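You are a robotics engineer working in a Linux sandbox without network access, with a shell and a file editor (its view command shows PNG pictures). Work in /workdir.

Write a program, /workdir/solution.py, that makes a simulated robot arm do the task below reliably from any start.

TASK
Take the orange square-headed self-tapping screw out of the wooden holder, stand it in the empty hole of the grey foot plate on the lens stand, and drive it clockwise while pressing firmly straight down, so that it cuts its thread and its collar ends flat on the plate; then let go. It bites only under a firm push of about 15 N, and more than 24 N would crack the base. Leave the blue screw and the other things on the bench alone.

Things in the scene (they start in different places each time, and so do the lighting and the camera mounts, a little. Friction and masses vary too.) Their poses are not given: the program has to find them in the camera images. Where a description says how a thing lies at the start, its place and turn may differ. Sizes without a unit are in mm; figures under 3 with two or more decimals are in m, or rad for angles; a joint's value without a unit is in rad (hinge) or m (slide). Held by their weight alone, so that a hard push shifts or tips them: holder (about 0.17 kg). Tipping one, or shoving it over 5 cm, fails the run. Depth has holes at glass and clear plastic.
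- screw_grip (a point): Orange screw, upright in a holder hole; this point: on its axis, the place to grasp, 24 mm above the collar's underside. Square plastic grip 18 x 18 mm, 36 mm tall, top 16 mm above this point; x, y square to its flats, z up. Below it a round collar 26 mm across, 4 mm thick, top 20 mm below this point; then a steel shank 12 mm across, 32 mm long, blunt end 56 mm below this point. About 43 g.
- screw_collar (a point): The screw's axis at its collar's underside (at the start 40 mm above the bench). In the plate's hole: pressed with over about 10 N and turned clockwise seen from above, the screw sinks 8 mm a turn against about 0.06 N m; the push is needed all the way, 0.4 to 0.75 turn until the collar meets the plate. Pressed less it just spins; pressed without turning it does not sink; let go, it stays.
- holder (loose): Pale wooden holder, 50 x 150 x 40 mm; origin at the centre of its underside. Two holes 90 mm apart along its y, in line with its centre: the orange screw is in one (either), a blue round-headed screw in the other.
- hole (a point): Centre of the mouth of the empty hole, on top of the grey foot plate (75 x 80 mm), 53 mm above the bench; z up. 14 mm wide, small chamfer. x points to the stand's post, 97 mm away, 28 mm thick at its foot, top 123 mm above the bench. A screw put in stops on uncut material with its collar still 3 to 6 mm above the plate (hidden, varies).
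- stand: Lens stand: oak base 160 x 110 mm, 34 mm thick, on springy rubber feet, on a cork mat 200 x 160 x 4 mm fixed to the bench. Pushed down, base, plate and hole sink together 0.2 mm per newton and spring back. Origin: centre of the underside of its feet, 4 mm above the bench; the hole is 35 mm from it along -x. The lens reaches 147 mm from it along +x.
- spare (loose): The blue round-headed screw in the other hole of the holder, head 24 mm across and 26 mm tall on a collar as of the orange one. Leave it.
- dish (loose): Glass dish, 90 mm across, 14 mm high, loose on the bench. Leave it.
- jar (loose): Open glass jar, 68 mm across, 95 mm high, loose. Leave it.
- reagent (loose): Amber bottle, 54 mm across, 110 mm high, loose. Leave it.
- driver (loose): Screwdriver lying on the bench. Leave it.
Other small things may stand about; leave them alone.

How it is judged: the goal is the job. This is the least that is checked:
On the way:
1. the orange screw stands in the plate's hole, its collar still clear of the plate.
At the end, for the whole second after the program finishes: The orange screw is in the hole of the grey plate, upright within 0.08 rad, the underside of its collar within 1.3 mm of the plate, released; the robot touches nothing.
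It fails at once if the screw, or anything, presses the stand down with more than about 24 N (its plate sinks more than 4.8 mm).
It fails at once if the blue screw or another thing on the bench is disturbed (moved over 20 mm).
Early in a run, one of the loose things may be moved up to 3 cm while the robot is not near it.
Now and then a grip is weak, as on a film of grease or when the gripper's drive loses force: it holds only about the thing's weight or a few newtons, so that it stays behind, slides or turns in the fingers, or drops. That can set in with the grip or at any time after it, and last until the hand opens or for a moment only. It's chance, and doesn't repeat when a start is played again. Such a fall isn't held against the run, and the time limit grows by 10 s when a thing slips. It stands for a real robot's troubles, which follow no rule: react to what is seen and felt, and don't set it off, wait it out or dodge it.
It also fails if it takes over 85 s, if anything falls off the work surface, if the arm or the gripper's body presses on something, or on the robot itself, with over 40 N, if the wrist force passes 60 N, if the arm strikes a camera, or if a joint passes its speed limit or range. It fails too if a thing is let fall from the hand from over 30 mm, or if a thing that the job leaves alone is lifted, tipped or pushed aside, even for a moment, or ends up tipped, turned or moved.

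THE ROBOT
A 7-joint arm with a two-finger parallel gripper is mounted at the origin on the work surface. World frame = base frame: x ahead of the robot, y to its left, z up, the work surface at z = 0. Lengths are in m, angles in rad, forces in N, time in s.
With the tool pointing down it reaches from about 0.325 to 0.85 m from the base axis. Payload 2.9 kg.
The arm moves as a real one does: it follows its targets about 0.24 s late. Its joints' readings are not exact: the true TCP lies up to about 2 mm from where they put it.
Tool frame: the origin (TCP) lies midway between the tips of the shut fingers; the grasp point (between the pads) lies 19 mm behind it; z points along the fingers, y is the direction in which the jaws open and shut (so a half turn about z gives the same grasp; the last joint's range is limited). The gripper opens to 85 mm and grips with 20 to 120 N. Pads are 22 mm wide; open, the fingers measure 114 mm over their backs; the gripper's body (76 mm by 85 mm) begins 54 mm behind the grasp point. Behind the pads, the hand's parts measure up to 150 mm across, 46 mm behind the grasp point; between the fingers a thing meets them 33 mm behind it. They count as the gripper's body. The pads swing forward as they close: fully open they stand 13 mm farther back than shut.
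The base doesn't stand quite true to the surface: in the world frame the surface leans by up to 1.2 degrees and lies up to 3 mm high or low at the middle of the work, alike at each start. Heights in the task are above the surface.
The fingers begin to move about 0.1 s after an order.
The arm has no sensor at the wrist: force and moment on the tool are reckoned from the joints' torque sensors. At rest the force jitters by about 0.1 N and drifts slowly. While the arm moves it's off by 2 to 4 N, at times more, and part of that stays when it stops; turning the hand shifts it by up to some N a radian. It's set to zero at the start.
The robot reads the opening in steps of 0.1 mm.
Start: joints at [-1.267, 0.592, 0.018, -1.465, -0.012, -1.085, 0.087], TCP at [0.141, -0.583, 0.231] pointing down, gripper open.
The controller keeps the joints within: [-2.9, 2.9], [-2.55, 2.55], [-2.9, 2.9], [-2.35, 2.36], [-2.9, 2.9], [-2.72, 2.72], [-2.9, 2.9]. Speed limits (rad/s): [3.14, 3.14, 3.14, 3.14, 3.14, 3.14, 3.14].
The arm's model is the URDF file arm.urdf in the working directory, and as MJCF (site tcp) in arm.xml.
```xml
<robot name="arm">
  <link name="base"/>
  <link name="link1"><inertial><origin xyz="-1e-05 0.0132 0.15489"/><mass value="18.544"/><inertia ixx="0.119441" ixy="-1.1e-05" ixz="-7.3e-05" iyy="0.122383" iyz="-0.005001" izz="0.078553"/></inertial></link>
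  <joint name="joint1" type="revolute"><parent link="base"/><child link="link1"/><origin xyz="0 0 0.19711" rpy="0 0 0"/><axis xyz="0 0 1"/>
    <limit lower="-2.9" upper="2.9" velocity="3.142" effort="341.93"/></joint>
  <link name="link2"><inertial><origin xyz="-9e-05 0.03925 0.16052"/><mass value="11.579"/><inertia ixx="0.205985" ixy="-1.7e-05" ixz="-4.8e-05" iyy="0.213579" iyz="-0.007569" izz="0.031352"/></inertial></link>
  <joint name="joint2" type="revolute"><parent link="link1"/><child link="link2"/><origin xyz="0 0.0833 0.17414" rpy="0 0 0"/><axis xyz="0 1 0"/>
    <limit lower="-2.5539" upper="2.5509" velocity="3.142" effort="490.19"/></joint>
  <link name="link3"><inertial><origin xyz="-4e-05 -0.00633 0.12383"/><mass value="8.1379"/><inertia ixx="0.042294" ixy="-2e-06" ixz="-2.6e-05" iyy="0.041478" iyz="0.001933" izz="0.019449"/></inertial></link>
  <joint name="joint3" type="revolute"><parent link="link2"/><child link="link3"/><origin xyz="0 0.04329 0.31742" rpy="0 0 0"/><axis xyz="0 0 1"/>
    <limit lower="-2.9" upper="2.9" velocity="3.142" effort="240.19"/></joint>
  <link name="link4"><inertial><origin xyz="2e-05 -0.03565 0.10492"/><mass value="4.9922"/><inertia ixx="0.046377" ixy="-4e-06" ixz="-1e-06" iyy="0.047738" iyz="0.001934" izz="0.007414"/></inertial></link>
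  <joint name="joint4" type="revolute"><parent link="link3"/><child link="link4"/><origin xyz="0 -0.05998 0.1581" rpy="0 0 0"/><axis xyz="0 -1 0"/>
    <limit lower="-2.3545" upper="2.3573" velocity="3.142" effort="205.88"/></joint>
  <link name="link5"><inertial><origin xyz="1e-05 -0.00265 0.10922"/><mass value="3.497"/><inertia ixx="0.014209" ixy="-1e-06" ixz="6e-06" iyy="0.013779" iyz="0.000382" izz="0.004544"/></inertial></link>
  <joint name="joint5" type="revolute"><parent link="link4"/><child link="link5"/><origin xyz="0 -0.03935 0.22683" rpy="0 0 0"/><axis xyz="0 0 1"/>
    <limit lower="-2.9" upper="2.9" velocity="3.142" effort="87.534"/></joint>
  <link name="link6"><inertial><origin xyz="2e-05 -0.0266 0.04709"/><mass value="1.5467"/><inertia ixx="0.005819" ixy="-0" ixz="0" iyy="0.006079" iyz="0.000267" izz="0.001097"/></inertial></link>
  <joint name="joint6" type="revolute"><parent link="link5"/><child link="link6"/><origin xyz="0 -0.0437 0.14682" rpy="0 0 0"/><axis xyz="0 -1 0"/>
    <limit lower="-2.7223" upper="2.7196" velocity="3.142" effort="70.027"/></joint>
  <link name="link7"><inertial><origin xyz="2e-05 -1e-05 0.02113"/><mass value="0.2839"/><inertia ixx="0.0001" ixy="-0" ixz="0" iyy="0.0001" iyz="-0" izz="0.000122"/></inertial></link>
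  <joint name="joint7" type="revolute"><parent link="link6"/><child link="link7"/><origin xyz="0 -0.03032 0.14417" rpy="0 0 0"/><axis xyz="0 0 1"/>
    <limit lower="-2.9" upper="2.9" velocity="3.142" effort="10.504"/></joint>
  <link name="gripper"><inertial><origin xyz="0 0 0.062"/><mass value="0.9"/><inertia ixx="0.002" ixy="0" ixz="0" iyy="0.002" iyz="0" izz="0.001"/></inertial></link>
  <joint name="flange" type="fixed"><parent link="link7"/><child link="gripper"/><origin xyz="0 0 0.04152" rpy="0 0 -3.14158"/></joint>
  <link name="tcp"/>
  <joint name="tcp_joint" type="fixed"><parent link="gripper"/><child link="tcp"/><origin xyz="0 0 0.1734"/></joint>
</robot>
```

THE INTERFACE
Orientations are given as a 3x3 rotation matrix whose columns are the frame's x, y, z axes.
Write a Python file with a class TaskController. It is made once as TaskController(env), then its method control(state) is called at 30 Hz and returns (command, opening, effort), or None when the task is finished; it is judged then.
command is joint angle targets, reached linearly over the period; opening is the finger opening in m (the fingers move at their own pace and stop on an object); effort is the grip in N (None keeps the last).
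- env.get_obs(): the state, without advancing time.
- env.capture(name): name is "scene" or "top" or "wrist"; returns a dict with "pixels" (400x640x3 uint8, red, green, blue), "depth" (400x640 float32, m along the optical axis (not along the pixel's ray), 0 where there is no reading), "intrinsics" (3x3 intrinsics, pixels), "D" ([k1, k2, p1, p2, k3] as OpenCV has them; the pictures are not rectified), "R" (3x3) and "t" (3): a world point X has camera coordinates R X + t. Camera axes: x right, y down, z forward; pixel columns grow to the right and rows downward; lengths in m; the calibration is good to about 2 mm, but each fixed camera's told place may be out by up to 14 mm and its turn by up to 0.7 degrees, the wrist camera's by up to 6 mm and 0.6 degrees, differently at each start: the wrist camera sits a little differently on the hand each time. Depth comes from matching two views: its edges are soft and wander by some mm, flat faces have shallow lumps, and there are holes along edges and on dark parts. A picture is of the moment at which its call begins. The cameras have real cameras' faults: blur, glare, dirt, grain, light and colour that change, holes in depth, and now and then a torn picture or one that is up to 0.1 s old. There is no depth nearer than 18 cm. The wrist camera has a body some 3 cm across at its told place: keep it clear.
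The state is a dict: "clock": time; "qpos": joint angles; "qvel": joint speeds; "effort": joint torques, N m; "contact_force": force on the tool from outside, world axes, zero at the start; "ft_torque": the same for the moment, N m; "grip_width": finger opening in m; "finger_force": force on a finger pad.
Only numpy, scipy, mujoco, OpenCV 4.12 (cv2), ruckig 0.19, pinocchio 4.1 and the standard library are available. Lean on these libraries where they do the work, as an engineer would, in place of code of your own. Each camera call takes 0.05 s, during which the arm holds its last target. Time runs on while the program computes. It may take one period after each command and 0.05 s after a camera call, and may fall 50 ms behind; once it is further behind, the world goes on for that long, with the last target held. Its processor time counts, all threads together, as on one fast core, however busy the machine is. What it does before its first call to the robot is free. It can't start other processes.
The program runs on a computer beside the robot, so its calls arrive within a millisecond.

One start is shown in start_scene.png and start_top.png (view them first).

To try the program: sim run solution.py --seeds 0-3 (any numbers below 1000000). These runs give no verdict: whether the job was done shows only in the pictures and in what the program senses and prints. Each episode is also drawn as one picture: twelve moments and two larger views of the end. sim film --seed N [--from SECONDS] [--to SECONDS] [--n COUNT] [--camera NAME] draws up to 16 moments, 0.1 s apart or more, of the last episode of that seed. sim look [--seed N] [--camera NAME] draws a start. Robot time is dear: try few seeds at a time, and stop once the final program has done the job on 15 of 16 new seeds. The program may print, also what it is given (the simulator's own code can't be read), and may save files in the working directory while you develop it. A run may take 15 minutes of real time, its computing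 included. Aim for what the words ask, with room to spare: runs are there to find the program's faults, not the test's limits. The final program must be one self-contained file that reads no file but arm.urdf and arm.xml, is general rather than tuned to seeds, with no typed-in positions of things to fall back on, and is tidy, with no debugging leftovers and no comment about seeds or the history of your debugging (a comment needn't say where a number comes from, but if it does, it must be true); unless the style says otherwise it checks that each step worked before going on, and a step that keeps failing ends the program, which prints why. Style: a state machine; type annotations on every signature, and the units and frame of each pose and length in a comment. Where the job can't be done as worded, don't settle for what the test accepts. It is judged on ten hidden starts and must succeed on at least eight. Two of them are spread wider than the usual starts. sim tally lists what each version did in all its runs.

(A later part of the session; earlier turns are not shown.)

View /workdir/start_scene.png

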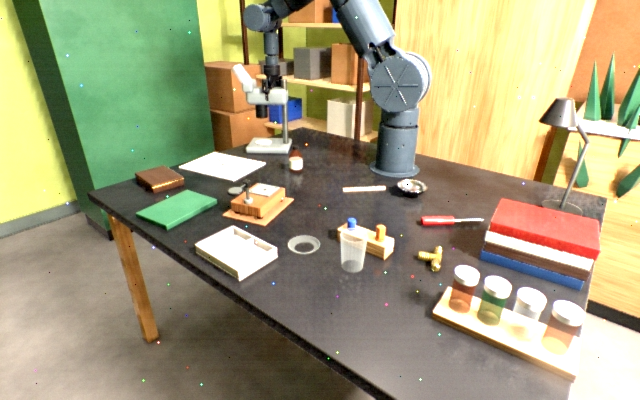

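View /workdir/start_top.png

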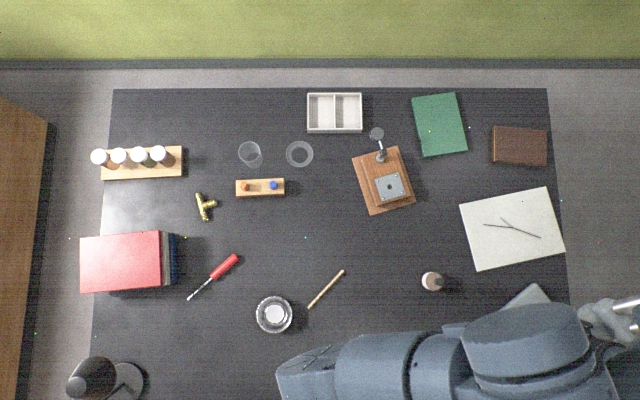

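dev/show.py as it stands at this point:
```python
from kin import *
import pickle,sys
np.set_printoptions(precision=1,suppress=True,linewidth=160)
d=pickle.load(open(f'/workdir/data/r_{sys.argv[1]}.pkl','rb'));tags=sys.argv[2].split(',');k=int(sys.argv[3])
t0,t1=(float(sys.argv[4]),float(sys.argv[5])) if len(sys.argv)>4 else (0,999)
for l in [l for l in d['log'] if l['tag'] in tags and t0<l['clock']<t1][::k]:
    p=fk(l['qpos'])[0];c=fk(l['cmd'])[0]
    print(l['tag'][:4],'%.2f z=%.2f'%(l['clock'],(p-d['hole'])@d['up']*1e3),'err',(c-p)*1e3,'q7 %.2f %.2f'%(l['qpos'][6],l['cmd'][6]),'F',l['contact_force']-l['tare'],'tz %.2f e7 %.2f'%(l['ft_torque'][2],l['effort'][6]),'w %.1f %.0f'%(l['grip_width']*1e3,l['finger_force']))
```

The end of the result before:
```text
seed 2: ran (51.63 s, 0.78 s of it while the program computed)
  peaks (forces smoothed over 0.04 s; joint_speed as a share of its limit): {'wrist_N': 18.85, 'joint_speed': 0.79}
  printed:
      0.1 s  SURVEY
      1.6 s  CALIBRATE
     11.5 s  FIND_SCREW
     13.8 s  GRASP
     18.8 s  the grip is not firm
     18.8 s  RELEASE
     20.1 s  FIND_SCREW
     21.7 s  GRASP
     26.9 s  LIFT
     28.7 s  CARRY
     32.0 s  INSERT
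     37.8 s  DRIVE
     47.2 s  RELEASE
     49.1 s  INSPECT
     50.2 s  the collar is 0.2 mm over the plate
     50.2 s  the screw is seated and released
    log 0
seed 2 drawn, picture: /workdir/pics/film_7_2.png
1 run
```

```bash
cd /workdir/dev; python3 show.py 0 GRASP 4 15 19; python3 show.py 0 GRASP,LIFT,CARRY 4 24 29.5;python3 show.py 0 INSERT,DRIVE,RELEASE 5 32 49
```

View /workdir/pics/film_7_2.png

```text
GRAS 15.01 z=84.45 err [ 0.2 -3.8 -1.5] q7 -0.61 -0.61 F [-1.8  1.8 -0.2] tz 0.03 e7 -0.79 w 40.0 0
GRAS 15.14 z=83.68 err [ 0.3 -1.6 -0.7] q7 -0.61 -0.61 F [-2.2  1.8 -0. ] tz 0.02 e7 -0.80 w 40.0 0
GRAS 15.28 z=83.35 err [ 0.1 -0.8 -0.4] q7 -0.61 -0.61 F [-2.3  1.8 -0.4] tz 0.03 e7 -0.80 w 40.0 0
GRAS 15.41 z=83.20 err [-0.  -0.3 -0.3] q7 -0.61 -0.61 F [-1.9  2.2  0. ] tz 0.06 e7 -0.75 w 40.0 0
GRAS 15.59 z=83.11 err [-0.  -0.2 -0.2] q7 -0.61 -0.61 F [-2.2  2.4  0.3] tz 0.06 e7 -0.77 w 40.0 0
GRAS 15.82 z=83.07 err [ 0.  -0.2 -2.1] q7 -0.61 -0.61 F [-2.1  2.4  0.2] tz 0.05 e7 -0.76 w 40.0 0
GRAS 15.96 z=82.91 err [  0.1  -0.5 -17.8] q7 -0.61 -0.60 F [-2.2  2.4  1. ] tz 0.06 e7 -0.50 w 40.0 0
GRAS 16.09 z=77.20 err [ -0.2  -1.2 -31.7] q7 -0.61 -0.59 F [-2.3  2.3  1.9] tz 0.03 e7 0.85 w 40.0 0
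GRAS 16.23 z=62.30 err [  0.3  -1.1 -28. ] q7 -0.60 -0.58 F [-0.4 -0.1  0.8] tz -0.02 e7 0.82 w 40.0 0
GRAS 16.36 z=44.90 err [  1.2   0.3 -11.6] q7 -0.59 -0.58 F [ 0.   0.1 -1.3] tz 0.04 e7 0.86 w 40.0 0
GRAS 16.49 z=36.10 err [ 1.3  0.4 -8.8] q7 -0.59 -0.58 F [ 0.4  0.1 -0.8] tz 0.06 e7 0.87 w 40.0 0
GRAS 16.62 z=33.37 err [ -0.4  -0.4 -12.6] q7 -0.58 -0.58 F [-0.6  0.7 -0.4] tz 0.03 e7 0.84 w 40.0 0
GRAS 16.76 z=27.96 err [ -0.5  -0.6 -13.7] q7 -0.58 -0.58 F [-0.7 -1.  -0.8] tz -0.06 e7 0.73 w 40.0 0
GRAS 16.89 z=20.84 err [  0.1  -0.6 -13.1] q7 -0.58 -0.58 F [-1.2 -1.  -0.3] tz -0.08 e7 0.71 w 40.0 0
GRAS 17.02 z=14.07 err [  0.3  -0.6 -12.8] q7 -0.58 -0.58 F [-0.3 -0.6 -1.7] tz -0.03 e7 0.80 w 40.0 0
GRAS 17.16 z=7.64 err [  0.3  -0.8 -12.7] q7 -0.58 -0.58 F [-1.3 -0.3 -1.1] tz -0.05 e7 0.80 w 40.0 0
GRAS 17.29 z=1.21 err [ 0.3 -0.8 -7.3] q7 -0.58 -0.58 F [-0.8 -0.2 -1.4] tz -0.03 e7 0.78 w 40.0 0
GRAS 17.43 z=-3.95 err [ 0.5 -0.2 -2.2] q7 -0.58 -0.58 F [-1.  -0.  -1.8] tz -0.01 e7 0.80 w 40.0 0
GRAS 17.56 z=-5.47 err [ 0.1  0.1 -0.7] q7 -0.58 -0.58 F [-0.7 -0.1 -1.8] tz -0.02 e7 0.81 w 40.0 0
GRAS 17.69 z=-5.52 err [-0.3  0.  -0.6] q7 -0.58 -0.58 F [-0.6 -0.3 -1.7] tz -0.02 e7 0.79 w 40.0 0
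GRAS 17.82 z=-5.73 err [-0.2 -0.1 -0.4] q7 -0.58 -0.58 F [-0.8  0.1 -1.6] tz -0.01 e7 0.77 w 40.0 0
GRAS 17.96 z=-5.99 err [-0.1  0.  -0.1] q7 -0.58 -0.58 F [ 0. -0.  0.] tz -0.02 e7 0.77 w 40.0 0
GRAS 18.09 z=-6.11 err [-0.1  0.1 -0. ] q7 -0.58 -0.58 F [ 0.3 -0.   0.2] tz -0.02 e7 0.79 w 36.4 0
GRAS 18.23 z=-6.16 err [-0.1  0.   0. ] q7 -0.58 -0.58 F [0.3 0.2 0.5] tz -0.00 e7 0.82 w 21.8 0
GRAS 18.36 z=-6.11 err [-0.1  0.  -0. ] q7 -0.58 -0.58 F [0.  0.2 0.5] tz 0.01 e7 0.84 w 17.8 21
GRAS 18.49 z=-6.07 err [-0.1 -0.  -0.1] q7 -0.58 -0.58 F [-0.   0.6  1.9] tz 0.01 e7 0.81 w 17.3 49
GRAS 18.62 z=-6.07 err [-0.1 -0.  -0.1] q7 -0.58 -0.58 F [0.3 0.5 0.4] tz 0.00 e7 0.82 w 17.5 36
GRAS 18.76 z=-6.16 err [-0.  0.  0.] q7 -0.58 -0.58 F [0.2 0.3 0.6] tz 0.01 e7 0.80 w 18.0 1
GRAS 24.02 z=82.74 err [ 0.3 -0.5 -1.8] q7 -0.60 -0.60 F [-0.4  0.2  3.3] tz -0.03 e7 -0.84 w 40.0 0
GRAS 24.16 z=82.75 err [  0.5  -0.8 -17.7] q7 -0.60 -0.59 F [-0.5 -0.3  3.8] tz -0.03 e7 -0.68 w 40.0 0
GRAS 24.29 z=77.57 err [ -0.5  -1.3 -32.1] q7 -0.60 -0.58 F [-0.1 -0.5  3.8] tz -0.07 e7 0.79 w 40.0 0
GRAS 24.43 z=62.30 err [  0.4  -1.3 -28.1] q7 -0.59 -0.58 F [ 0.2 -0.5  2.7] tz -0.04 e7 0.79 w 40.0 0
GRAS 24.56 z=44.79 err [  1.4  -0.4 -11.5] q7 -0.58 -0.58 F [ 0.8 -0.3  0. ] tz -0.03 e7 0.77 w 40.0 0
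GRAS 24.69 z=36.03 err [ 1.4  0.2 -8.8] q7 -0.58 -0.58 F [ 0.4 -0.9 -0.1] tz -0.07 e7 0.75 w 40.0 0
GRAS 24.82 z=33.33 err [ -0.4  -0.6 -12.6] q7 -0.58 -0.58 F [-0.6 -0.7  0.6] tz -0.13 e7 0.69 w 40.0 0
GRAS 24.96 z=27.91 err [ -0.4  -0.8 -13.6] q7 -0.58 -0.58 F [ 0.7 -0.8  0.6] tz -0.08 e7 0.73 w 40.0 0
GRAS 25.09 z=20.80 err [  0.1  -0.7 -13. ] q7 -0.58 -0.58 F [ 0.3  0.3 -0.8] tz -0.01 e7 0.82 w 40.0 0
GRAS 25.23 z=14.02 err [  0.3  -0.8 -12.8] q7 -0.58 -0.58 F [ 0.6  0.4 -1.6] tz 0.02 e7 0.81 w 40.0 0
GRAS 25.36 z=7.59 err [  0.3  -1.  -12.6] q7 -0.58 -0.58 F [-0.1  0.4 -2.2] tz -0.02 e7 0.81 w 40.0 0
GRAS 25.49 z=1.16 err [ 0.3 -1.  -7.3] q7 -0.58 -0.58 F [-1.3  0.5 -0.4] tz -0.07 e7 0.75 w 40.0 0
GRAS 25.62 z=-4.00 err [ 0.7 -0.9 -2.1] q7 -0.58 -0.58 F [-0.8  0.2 -0.4] tz -0.06 e7 0.75 w 40.0 0
GRAS 25.76 z=-5.50 err [ 0.1  0.  -0.6] q7 -0.58 -0.58 F [-0.4 -0.1 -0.5] tz -0.07 e7 0.75 w 40.0 0
GRAS 25.89 z=-5.57 err [-0.2 -0.3 -0.6] q7 -0.58 -0.58 F [-0.3  0.3 -0.3] tz -0.04 e7 0.79 w 40.0 0
GRAS 26.02 z=-5.77 err [-0.2 -0.2 -0.4] q7 -0.58 -0.58 F [ 0.1  0.2 -0.1] tz -0.03 e7 0.79 w 40.0 0
GRAS 26.16 z=-6.03 err [-0.1 -0.1 -0.1] q7 -0.58 -0.58 F [-0.  -0.2  0. ] tz -0.06 e7 0.74 w 40.0 0
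GRAS 26.29 z=-6.16 err [-0.  -0.2  0. ] q7 -0.58 -0.58 F [-0.1 -0.2 -0.2] tz -0.06 e7 0.75 w 36.4 0
GRAS 26.43 z=-6.21 err [-0.  -0.2  0.1] q7 -0.58 -0.58 F [-0.3 -0.3 -0.1] tz -0.07 e7 0.73 w 21.8 0
GRAS 26.56 z=-6.15 err [-0.1 -0.2  0. ] q7 -0.58 -0.58 F [-0.5 -0.8 -0.6] tz -0.08 e7 0.70 w 17.8 21
GRAS 26.69 z=-6.11 err [-0.1 -0.2 -0. ] q7 -0.58 -0.58 F [-0.5 -0.6  1. ] tz -0.11 e7 0.69 w 17.3 49
GRAS 26.82 z=-6.11 err [-0.1 -0.2 -0. ] q7 -0.58 -0.58 F [-0.7 -0.7  1.2] tz -0.14 e7 0.68 w 17.3 49
LIFT 27.01 z=-6.11 err [-0.1 -0.2  1.6] q7 -0.58 -0.58 F [-0.6 -0.7  1.2] tz -0.12 e7 0.70 w 17.3 49
LIFT 27.14 z=-6.11 err [-0.2 -0.1  6.7] q7 -0.58 -0.58 F [-0.7 -0.7  1.1] tz -0.13 e7 0.70 w 17.3 49
LIFT 27.27 z=-5.92 err [-0.   1.1 11.6] q7 -0.58 -0.58 F [-0.3 -0.9 -1.2] tz -0.15 e7 0.66 w 17.3 49
LIFT 27.41 z=-0.68 err [ 1.3  1.7 11.4] q7 -0.58 -0.58 F [-0.9 -0.9 -0.7] tz -0.14 e7 0.67 w 17.3 49
LIFT 27.54 z=6.43 err [-0.1  1.   7.4] q7 -0.58 -0.58 F [-0.4 -0.8 -0.7] tz -0.12 e7 0.71 w 17.3 49
LIFT 27.68 z=11.84 err [-0.7 -0.2  2. ] q7 -0.58 -0.58 F [ 0.2 -0.1 -0.5] tz -0.05 e7 0.80 w 17.3 49
LIFT 27.81 z=13.80 err [-0.4 -0.3  0.1] q7 -0.58 -0.58 F [ 0.2  0.3 -0.6] tz -0.00 e7 0.79 w 17.3 49
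LIFT 27.94 z=13.81 err [ 0.  -0.2  0.1] q7 -0.58 -0.58 F [-0.1  0.4 -0.8] tz -0.03 e7 0.80 w 17.3 49
LIFT 28.18 z=13.87 err [ 0.1 -0.1  0.1] q7 -0.58 -0.58 F [ 0.3  0.5 -0.8] tz -0.00 e7 0.81 w 17.3 49
LIFT 28.31 z=13.86 err [ 0.1 -0.   5.5] q7 -0.58 -0.58 F [ 0.2  0.5 -0.7] tz -0.01 e7 0.85 w 17.3 49
LIFT 28.44 z=14.66 err [ 0.8  0.5 12.3] q7 -0.58 -0.58 F [ 0.6  0.4 -1.4] tz 0.03 e7 0.82 w 17.3 49
LIFT 28.57 z=20.54 err [-0.1  0.4 13. ] q7 -0.58 -0.58 F [ 0.9 -0.3 -1.4] tz -0.02 e7 0.78 w 17.3 49
CARR 28.71 z=27.96 err [-0.5 -0.1  6.5] q7 -0.58 -0.58 F [ 1.6 -1.1 -0.7] tz -0.03 e7 0.78 w 17.3 49
CARR 28.84 z=32.75 err [-0.9  0.2 16. ] q7 -0.58 -0.58 F [ 1.6 -0.2  0.5] tz 0.01 e7 0.82 w 17.3 49
CARR 28.98 z=36.54 err [ 0.4  1.5 44.4] q7 -0.58 -0.58 F [ 1.2  0.8 -1.8] tz 0.07 e7 0.90 w 17.3 49
CARR 29.11 z=53.49 err [ 0.9  1.9 52.3] q7 -0.58 -0.58 F [ 0.8 -1.1 -2.3] tz -0.06 e7 0.74 w 17.3 49
CARR 29.24 z=82.05 err [-1.5  1.3 27.9] q7 -0.58 -0.58 F [-1.3 -0.8  0.2] tz -0.15 e7 0.67 w 17.3 49
CARR 29.38 z=102.31 err [-3.7 -2.9  7.7] q7 -0.58 -0.60 F [-0.7  1.1  0.1] tz -0.02 e7 0.78 w 17.3 49
INSE 32.06 z=77.79 err [0.4 0.5 0.2] q7 -2.80 -2.80 F [-0.5  0.3 -1.5] tz 0.12 e7 -0.69 w 17.3 49
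INSE 32.38 z=77.63 err [ 0.1 -0.4 -1.5] q7 -2.80 -2.80 F [-0.4  0.1 -1.5] tz 0.11 e7 -0.71 w 17.3 49
INSE 32.54 z=77.45 err [ -0.5  -0.4 -10.9] q7 -2.80 -2.80 F [-1.7 -0.1 -0.7] tz 0.17 e7 -0.67 w 17.3 49
INSE 32.71 z=71.08 err [ -0.   -0.6 -14.2] q7 -2.80 -2.80 F [-1.3 -0.3 -0.5] tz 0.16 e7 -0.67 w 17.3 49
INSE 32.88 z=61.83 err [  0.1  -0.7 -14.7] q7 -2.80 -2.80 F [-0.9 -0.2 -0.3] tz 0.13 e7 -0.71 w 17.3 49
INSE 33.04 z=52.50 err [-0.  -0.8 -9.5] q7 -2.80 -2.80 F [-0.8 -0.6  0.8] tz 0.12 e7 -0.69 w 17.3 49
INSE 33.21 z=45.22 err [ 0.5 -0.1 -2.2] q7 -2.80 -2.80 F [-1.8 -1.4 -1. ] tz 0.16 e7 -0.65 w 17.3 49
INSE 33.38 z=43.67 err [-0.1 -0.  -0.7] q7 -2.80 -2.80 F [-2.2 -1.5 -0.5] tz 0.19 e7 -0.62 w 17.3 49
INSE 33.54 z=43.51 err [-0.3 -0.  -0.5] q7 -2.80 -2.80 F [-2.3 -1.2 -0.7] tz 0.21 e7 -0.63 w 17.3 49
INSE 33.71 z=43.17 err [-0.2 -0.  -0.2] q7 -2.80 -2.80 F [-2.1 -1.7 -0.2] tz 0.17 e7 -0.64 w 17.3 49
INSE 33.88 z=42.98 err [-0.1 -0.1 -1.2] q7 -2.80 -2.80 F [ 0.1 -0.   0.1] tz 0.16 e7 -0.64 w 17.3 49
INSE 34.04 z=42.40 err [-0.1 -0.1 -1.9] q7 -2.80 -2.80 F [ 0.6 -0.1 -0.2] tz 0.13 e7 -0.71 w 17.3 49
INSE 34.21 z=41.10 err [-0.  -0.2 -2. ] q7 -2.80 -2.80 F [ 0.7 -0.1 -0.5] tz 0.13 e7 -0.69 w 17.3 49
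INSE 34.38 z=39.74 err [ 0.  -0.3 -2. ] q7 -2.80 -2.80 F [ 0.9 -0.1 -0.5] tz 0.11 e7 -0.70 w 17.3 49
INSE 34.54 z=38.47 err [-0.1  0.  -2.1] q7 -2.80 -2.80 F [ 1.3 -0.1 -0.7] tz 0.09 e7 -0.73 w 17.3 49
INSE 34.71 z=37.11 err [-0.1 -0.1 -2.2] q7 -2.80 -2.80 F [ 0.8  0.  -1. ] tz 0.14 e7 -0.70 w 17.3 49
INSE 34.88 z=35.74 err [-0.1 -0.1 -2.2] q7 -2.80 -2.80 F [ 0.7 -0.5 -0.9] tz 0.10 e7 -0.72 w 17.3 49
INSE 35.04 z=34.42 err [-0.2 -0.2 -2.2] q7 -2.80 -2.80 F [ 0.4 -0.5  0.4] tz 0.14 e7 -0.69 w 17.3 49
INSE 35.21 z=33.07 err [-0.3  0.1 -2.1] q7 -2.80 -2.80 F [ 1.1 -1.7 -0.8] tz 0.14 e7 -0.68 w 17.3 49
INSE 35.38 z=31.90 err [-0.3  0.  -3.4] q7 -2.80 -2.80 F [ 2.1 -2.8 -0.6] tz 0.05 e7 -0.74 w 17.3 49
INSE 35.54 z=29.93 err [-0.3  0.  -3.9] q7 -2.80 -2.80 F [ 2.2 -3.4 -0.5] tz 0.09 e7 -0.74 w 17.3 49
INSE 35.71 z=27.46 err [-0.2  0.1 -4. ] q7 -2.80 -2.80 F [ 3.4 -3.1 -0.5] tz 0.02 e7 -0.80 w 17.3 49
INSE 35.88 z=24.98 err [-0.2  0.1 -4. ] q7 -2.80 -2.80 F [ 4.1 -3.1 -0.2] tz 0.02 e7 -0.80 w 17.3 49
INSE 36.04 z=22.53 err [-0.2  0.  -4.1] q7 -2.80 -2.80 F [ 4.3 -3.4 -0.1] tz 0.02 e7 -0.77 w 17.3 49
INSE 36.21 z=20.03 err [-0.2  0.  -4. ] q7 -2.80 -2.80 F [ 3.8 -4.1  0. ] tz 0.09 e7 -0.71 w 17.3 49
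INSE 36.38 z=17.57 err [-0.3  0.1 -2.2] q7 -2.80 -2.80 F [ 2.8 -3.7  0.2] tz 0.15 e7 -0.65 w 17.3 49
INSE 36.54 z=16.16 err [-0.2  0.1 -2. ] q7 -2.80 -2.80 F [ 2.8 -3.9  0.7] tz 0.17 e7 -0.65 w 17.3 49
INSE 36.71 z=15.01 err [-0.3  0.1 -2.1] q7 -2.80 -2.80 F [ 3.  -4.7  0.9] tz 0.13 e7 -0.69 w 17.3 49
INSE 36.88 z=13.78 err [-0.3  0.  -2.1] q7 -2.80 -2.80 F [ 3.4 -5.   0.5] tz 0.10 e7 -0.72 w 17.3 49
INSE 37.04 z=12.54 err [-0.3  0.  -2.1] q7 -2.80 -2.80 F [ 3.5 -5.3  1. ] tz 0.10 e7 -0.71 w 17.3 49
INSE 37.21 z=11.30 err [-0.3  0.  -2.1] q7 -2.80 -2.80 F [ 3.7 -5.4  1. ] tz 0.09 e7 -0.67 w 17.3 49
INSE 37.38 z=10.04 err [-0.3  0.  -2.1] q7 -2.80 -2.80 F [ 3.6 -3.9  1.1] tz 0.11 e7 -0.69 w 17.3 49
INSE 37.54 z=8.89 err [-0.3  0.  -2.2] q7 -2.80 -2.80 F [ 3.1 -3.5  3.7] tz 0.13 e7 -0.69 w 17.3 49
DRIV 37.81 z=7.47 err [-0.4  0.1  0.7] q7 -2.80 -2.80 F [ 2.9 -3.5  9.3] tz 0.08 e7 -0.72 w 17.3 50
DRIV 37.98 z=7.51 err [-0.4  0.1  0.2] q7 -2.80 -2.80 F [ 2.8 -3.5  9.4] tz 0.08 e7 -0.75 w 17.3 50
DRIV 38.14 z=7.52 err [-0.4  0.1 -0.3] q7 -2.80 -2.80 F [ 2.8 -3.6  9.2] tz 0.07 e7 -0.74 w 17.3 50
DRIV 38.31 z=7.53 err [-0.4  0.1 -0.8] q7 -2.80 -2.80 F [ 2.8 -3.7  9.3] tz 0.06 e7 -0.73 w 17.3 50
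DRIV 38.48 z=7.53 err [-0.4  0.1 -1.3] q7 -2.80 -2.80 F [ 2.7 -3.7  9.3] tz 0.06 e7 -0.74 w 17.3 50
DRIV 38.64 z=7.53 err [-0.4  0.  -1.8] q7 -2.80 -2.80 F [ 2.7 -3.6  9.3] tz 0.06 e7 -0.75 w 17.3 50
DRIV 38.81 z=7.19 err [-0.4  0.1 -1.9] q7 -2.80 -2.80 F [ 2.  -3.1 11.8] tz 0.05 e7 -0.74 w 17.3 50
DRIV 38.98 z=6.46 err [-0.4  0.1 -1.4] q7 -2.80 -2.80 F [ 1.4 -2.6 14.3] tz 0.07 e7 -0.70 w 17.3 50
DRIV 39.14 z=6.22 err [-0.5  0.1 -1.3] q7 -2.80 -2.80 F [ 0.8 -2.5 15.1] tz 0.08 e7 -0.70 w 17.3 51
DRIV 39.31 z=6.07 err [-0.5  0.1 -1.4] q7 -2.80 -2.68 F [ 0.4 -2.7 15.8] tz 0.10 e7 1.18 w 17.3 51
DRIV 39.48 z=5.92 err [-0.5  0.1 -1.4] q7 -2.74 -2.57 F [ 0.4 -3.7 15. ] tz 0.10 e7 1.11 w 17.3 51
DRIV 39.64 z=5.75 err [-0.5  0.1 -1.5] q7 -2.64 -2.45 F [-0.1 -4.1 15.2] tz 0.12 e7 1.17 w 17.3 51
DRIV 39.81 z=5.57 err [-0.6  0.1 -1.5] q7 -2.53 -2.33 F [-1.1 -3.  15.8] tz 0.23 e7 1.25 w 17.3 51
DRIV 39.98 z=5.37 err [-0.6  0.1 -1.6] q7 -2.41 -2.22 F [-1.  -3.6 15.5] tz 0.16 e7 1.19 w 17.3 51
DRIV 40.14 z=5.18 err [-0.7  0.2 -1.6] q7 -2.29 -2.10 F [-0.6 -3.4 15.6] tz 0.07 e7 1.10 w 17.3 51
DRIV 40.31 z=4.97 err [-0.8  0.2 -1.6] q7 -2.18 -1.98 F [ 0.5 -2.5 16.7] tz 0.05 e7 1.07 w 17.3 51
DRIV 40.48 z=4.80 err [-0.8  0.3 -1.6] q7 -2.06 -1.87 F [-0.7 -2.2 16.1] tz 0.12 e7 1.14 w 17.3 51
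DRIV 40.64 z=4.64 err [-0.8  0.3 -1.6] q7 -1.94 -1.75 F [-1.8 -1.2 16.2] tz 0.23 e7 1.26 w 17.3 51
DRIV 40.81 z=4.48 err [-0.9  0.4 -1.6] q7 -1.83 -1.63 F [-1.4 -1.3 16. ] tz 0.20 e7 1.25 w 17.3 51
DRIV 40.98 z=4.33 err [-0.9  0.5 -1.7] q7 -1.71 -1.52 F [ 0.5  0.1 15.2] tz 0.17 e7 1.20 w 17.3 51
DRIV 41.14 z=4.18 err [-1.   0.5 -1.7] q7 -1.59 -1.40 F [-0.1 -1.3 16.6] tz 0.04 e7 1.04 w 17.3 51
DRIV 41.31 z=4.01 err [-1.   0.6 -1.7] q7 -1.48 -1.28 F [ 0.4 -0.6 16.3] tz 0.10 e7 1.13 w 17.3 51
DRIV 41.48 z=3.86 err [-1.   0.6 -1.7] q7 -1.36 -1.17 F [ 0.4 -0.9 15.6] tz 0.08 e7 1.09 w 17.3 51
DRIV 41.64 z=3.72 err [-1.   0.7 -1.8] q7 -1.24 -1.05 F [ 0.1 -1.6 15.6] tz 0.05 e7 1.04 w 17.3 51
DRIV 41.81 z=3.55 err [-1.   0.7 -1.8] q7 -1.13 -0.93 F [-0.2 -2.7 15.8] tz -0.03 e7 0.97 w 17.3 51
DRIV 41.98 z=3.38 err [-1.   0.8 -1.8] q7 -1.01 -0.82 F [-1.2 -1.1 16.1] tz 0.02 e7 1.05 w 17.3 51
DRIV 42.14 z=3.21 err [-1.   0.8 -1.8] q7 -0.89 -0.70 F [-0.7 -2.1 17.3] tz 0.00 e7 1.03 w 17.3 51
DRIV 42.31 z=3.02 err [-0.9  0.9 -1.6] q7 -0.78 -0.58 F [ 1.1 -2.7 19.2] tz 0.01 e7 1.03 w 17.3 51
DRIV 42.48 z=2.88 err [-0.9  0.9 -1.5] q7 -0.66 -0.47 F [ 3.2 -3.4 17.7] tz 0.12 e7 1.11 w 17.3 51
DRIV 42.64 z=2.83 err [-0.9  1.  -1.5] q7 -0.54 -0.35 F [ 3.5 -4.5 18.5] tz 0.08 e7 1.12 w 17.3 51
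DRIV 42.81 z=2.78 err [-0.8  1.  -1.5] q7 -0.43 -0.23 F [ 1.7 -4.2 16.6] tz -0.04 e7 0.97 w 17.4 51
DRIV 42.98 z=2.71 err [-0.7  1.  -1.6] q7 -0.31 -0.12 F [ 1.4 -5.3 16. ] tz -0.09 e7 0.95 w 17.4 51
DRIV 43.14 z=2.60 err [-0.7  1.1 -1.7] q7 -0.19 0.00 F [ 1.6 -5.  15.9] tz -0.05 e7 0.96 w 17.4 51
DRIV 43.31 z=2.46 err [-0.6  0.9 -1.7] q7 -0.08 0.12 F [ 1.9 -5.3 15.7] tz -0.02 e7 1.01 w 17.4 51
DRIV 43.48 z=2.29 err [-0.5  0.7 -1.7] q7 0.04 0.23 F [ 3.6 -1.2 18.6] tz 0.08 e7 1.09 w 17.4 51
DRIV 43.64 z=2.14 err [-0.5  0.5 -1.6] q7 0.16 0.35 F [ 3.5 -0.8 18.4] tz 0.08 e7 1.09 w 17.3 51
DRIV 43.81 z=2.07 err [-0.5  0.3 -1.5] q7 0.27 0.47 F [ 4.2 -0.1 20. ] tz 0.12 e7 1.10 w 17.3 51
DRIV 43.98 z=2.05 err [-0.5  0.2 -1.5] q7 0.39 0.58 F [ 3.4 -0.2 17.8] tz 0.09 e7 1.10 w 17.3 51
DRIV 44.14 z=2.05 err [-0.5  0.1 -1.5] q7 0.51 0.70 F [ 3.5  0.  17.2] tz 0.12 e7 1.13 w 17.3 51
DRIV 44.31 z=2.04 err [-0.6  0.1 -1.6] q7 0.62 0.82 F [ 2.8  0.1 18.3] tz 0.10 e7 1.07 w 17.3 51
DRIV 44.48 z=2.04 err [-0.6  0.  -1.6] q7 0.74 0.93 F [ 2.2  0.4 18.8] tz 0.10 e7 1.11 w 17.3 51
DRIV 44.64 z=1.97 err [-0.8  0.  -1.5] q7 0.86 1.05 F [ 1.4  2.3 19.1] tz 0.01 e7 1.03 w 17.3 52
DRIV 44.81 z=1.97 err [-0.9 -0.  -1.5] q7 0.97 1.17 F [ 1.3  2.3 19.4] tz 0.01 e7 1.00 w 17.3 52
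DRIV 44.98 z=1.98 err [-1.  -0.  -1.5] q7 1.09 1.28 F [ 1.4  1.  19.4] tz 0.08 e7 1.11 w 17.3 51
DRIV 45.14 z=2.00 err [-1.  -0.  -1.5] q7 1.21 1.40 F [ 2.4  2.2 18.6] tz 0.04 e7 1.05 w 17.3 51
DRIV 45.31 z=2.01 err [-1.1 -0.  -1.5] q7 1.32 1.52 F [ 2.3  1.  19. ] tz 0.14 e7 1.13 w 17.3 51
DRIV 45.48 z=2.02 err [-1.1 -0.  -1.6] q7 1.44 1.63 F [ 2.2  1.3 17.9] tz 0.11 e7 1.12 w 17.3 51
DRIV 45.64 z=2.03 err [-1.2 -0.  -1.6] q7 1.56 1.75 F [ 3.8 -0.4 18.6] tz 0.20 e7 1.18 w 17.3 51
DRIV 45.81 z=2.04 err [-1.2  0.  -1.7] q7 1.67 1.87 F [ 3.7  1.  18. ] tz 0.10 e7 1.09 w 17.3 51
DRIV 45.98 z=2.05 err [-1.2  0.  -1.7] q7 1.79 1.98 F [ 3.4 -0.  17.9] tz 0.16 e7 1.17 w 17.3 51
DRIV 46.14 z=2.06 err [-1.3  0.  -1.8] q7 1.91 2.10 F [ 3.4 -0.9 18. ] tz 0.23 e7 1.20 w 17.3 51
DRIV 46.31 z=2.06 err [-1.3  0.1 -1.9] q7 2.02 2.22 F [ 3.8 -0.9 17.1] tz 0.17 e7 1.17 w 17.3 51
DRIV 46.48 z=2.07 err [-1.3  0.1 -1.9] q7 2.14 2.33 F [ 4.7  0.1 19. ] tz 0.06 e7 1.08 w 17.3 51
DRIV 46.64 z=2.07 err [-1.3  0.1 -2. ] q7 2.26 2.45 F [ 2.8  0.2 16.6] tz 0.15 e7 1.14 w 17.3 51
DRIV 46.81 z=2.08 err [-1.3  0.1 -2.1] q7 2.37 2.57 F [ 2.7 -0.3 17.8] tz 0.15 e7 1.15 w 17.3 51
DRIV 46.98 z=2.07 err [-1.3  0.1 -2.2] q7 2.49 2.68 F [ 2.9 -1.9 18.4] tz 0.21 e7 1.22 w 17.3 51
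DRIV 47.14 z=2.07 err [-1.3  0.1 -2.2] q7 2.61 2.80 F [ 1.8 -1.9 17.3] tz 0.27 e7 1.29 w 17.3 51
RELE 47.31 z=2.07 err [-1.3  0.2 -0.2] q7 2.68 2.63 F [ 2.  -1.2 17.7] tz 0.19 e7 0.21 w 17.3 51
RELE 47.48 z=2.07 err [-1.3  0.2  1.8] q7 2.66 2.63 F [ 2.1 -1.1 18.2] tz 0.15 e7 -0.73 w 17.3 51
RELE 47.64 z=2.06 err [-1.3  0.1  1.8] q7 2.64 2.63 F [ 1.9 -1.2 17.8] tz 0.15 e7 -0.66 w 17.3 51
RELE 47.81 z=2.06 err [-1.3  0.1  1.8] q7 2.63 2.63 F [ 2.  -1.1 17.9] tz 0.13 e7 -0.67 w 17.3 51
RELE 47.98 z=1.75 err [-0.9 -0.3  2.1] q7 2.63 2.63 F [ 1.6  1.6 10.7] tz 0.13 e7 -0.71 w 25.6 5
RELE 48.14 z=1.22 err [0.1 0.1 2.7] q7 2.63 2.63 F [ 2.1 -0.8 -0.5] tz 0.10 e7 -0.70 w 40.0 0
RELE 48.31 z=1.19 err [-0.2  0.1  4.7] q7 2.63 2.63 F [ 3.2 -1.  -0.5] tz 0.07 e7 -0.74 w 40.0 0
RELE 48.48 z=2.10 err [ 1.3  0.3 24.8] q7 2.63 2.63 F [ 2.6 -1.2 -0.8] tz 0.07 e7 -0.74 w 40.0 0
RELE 48.64 z=15.02 err [ 2.1  0.8 36.6] q7 2.63 2.63 F [ 1.7 -1.5 -2.1] tz 0.17 e7 -0.65 w 40.0 0
RELE 48.81 z=39.13 err [-1.5  1.1 37.1] q7 2.63 2.63 F [ 2.1  0.2 -0.5] tz 0.13 e7 -0.71 w 40.0 0
RELE 48.98 z=63.08 err [-1.1  1.4 29.4] q7 2.63 2.63 F [ 2.5  1.4 -0.6] tz 0.04 e7 -0.74 w 40.0 0
```

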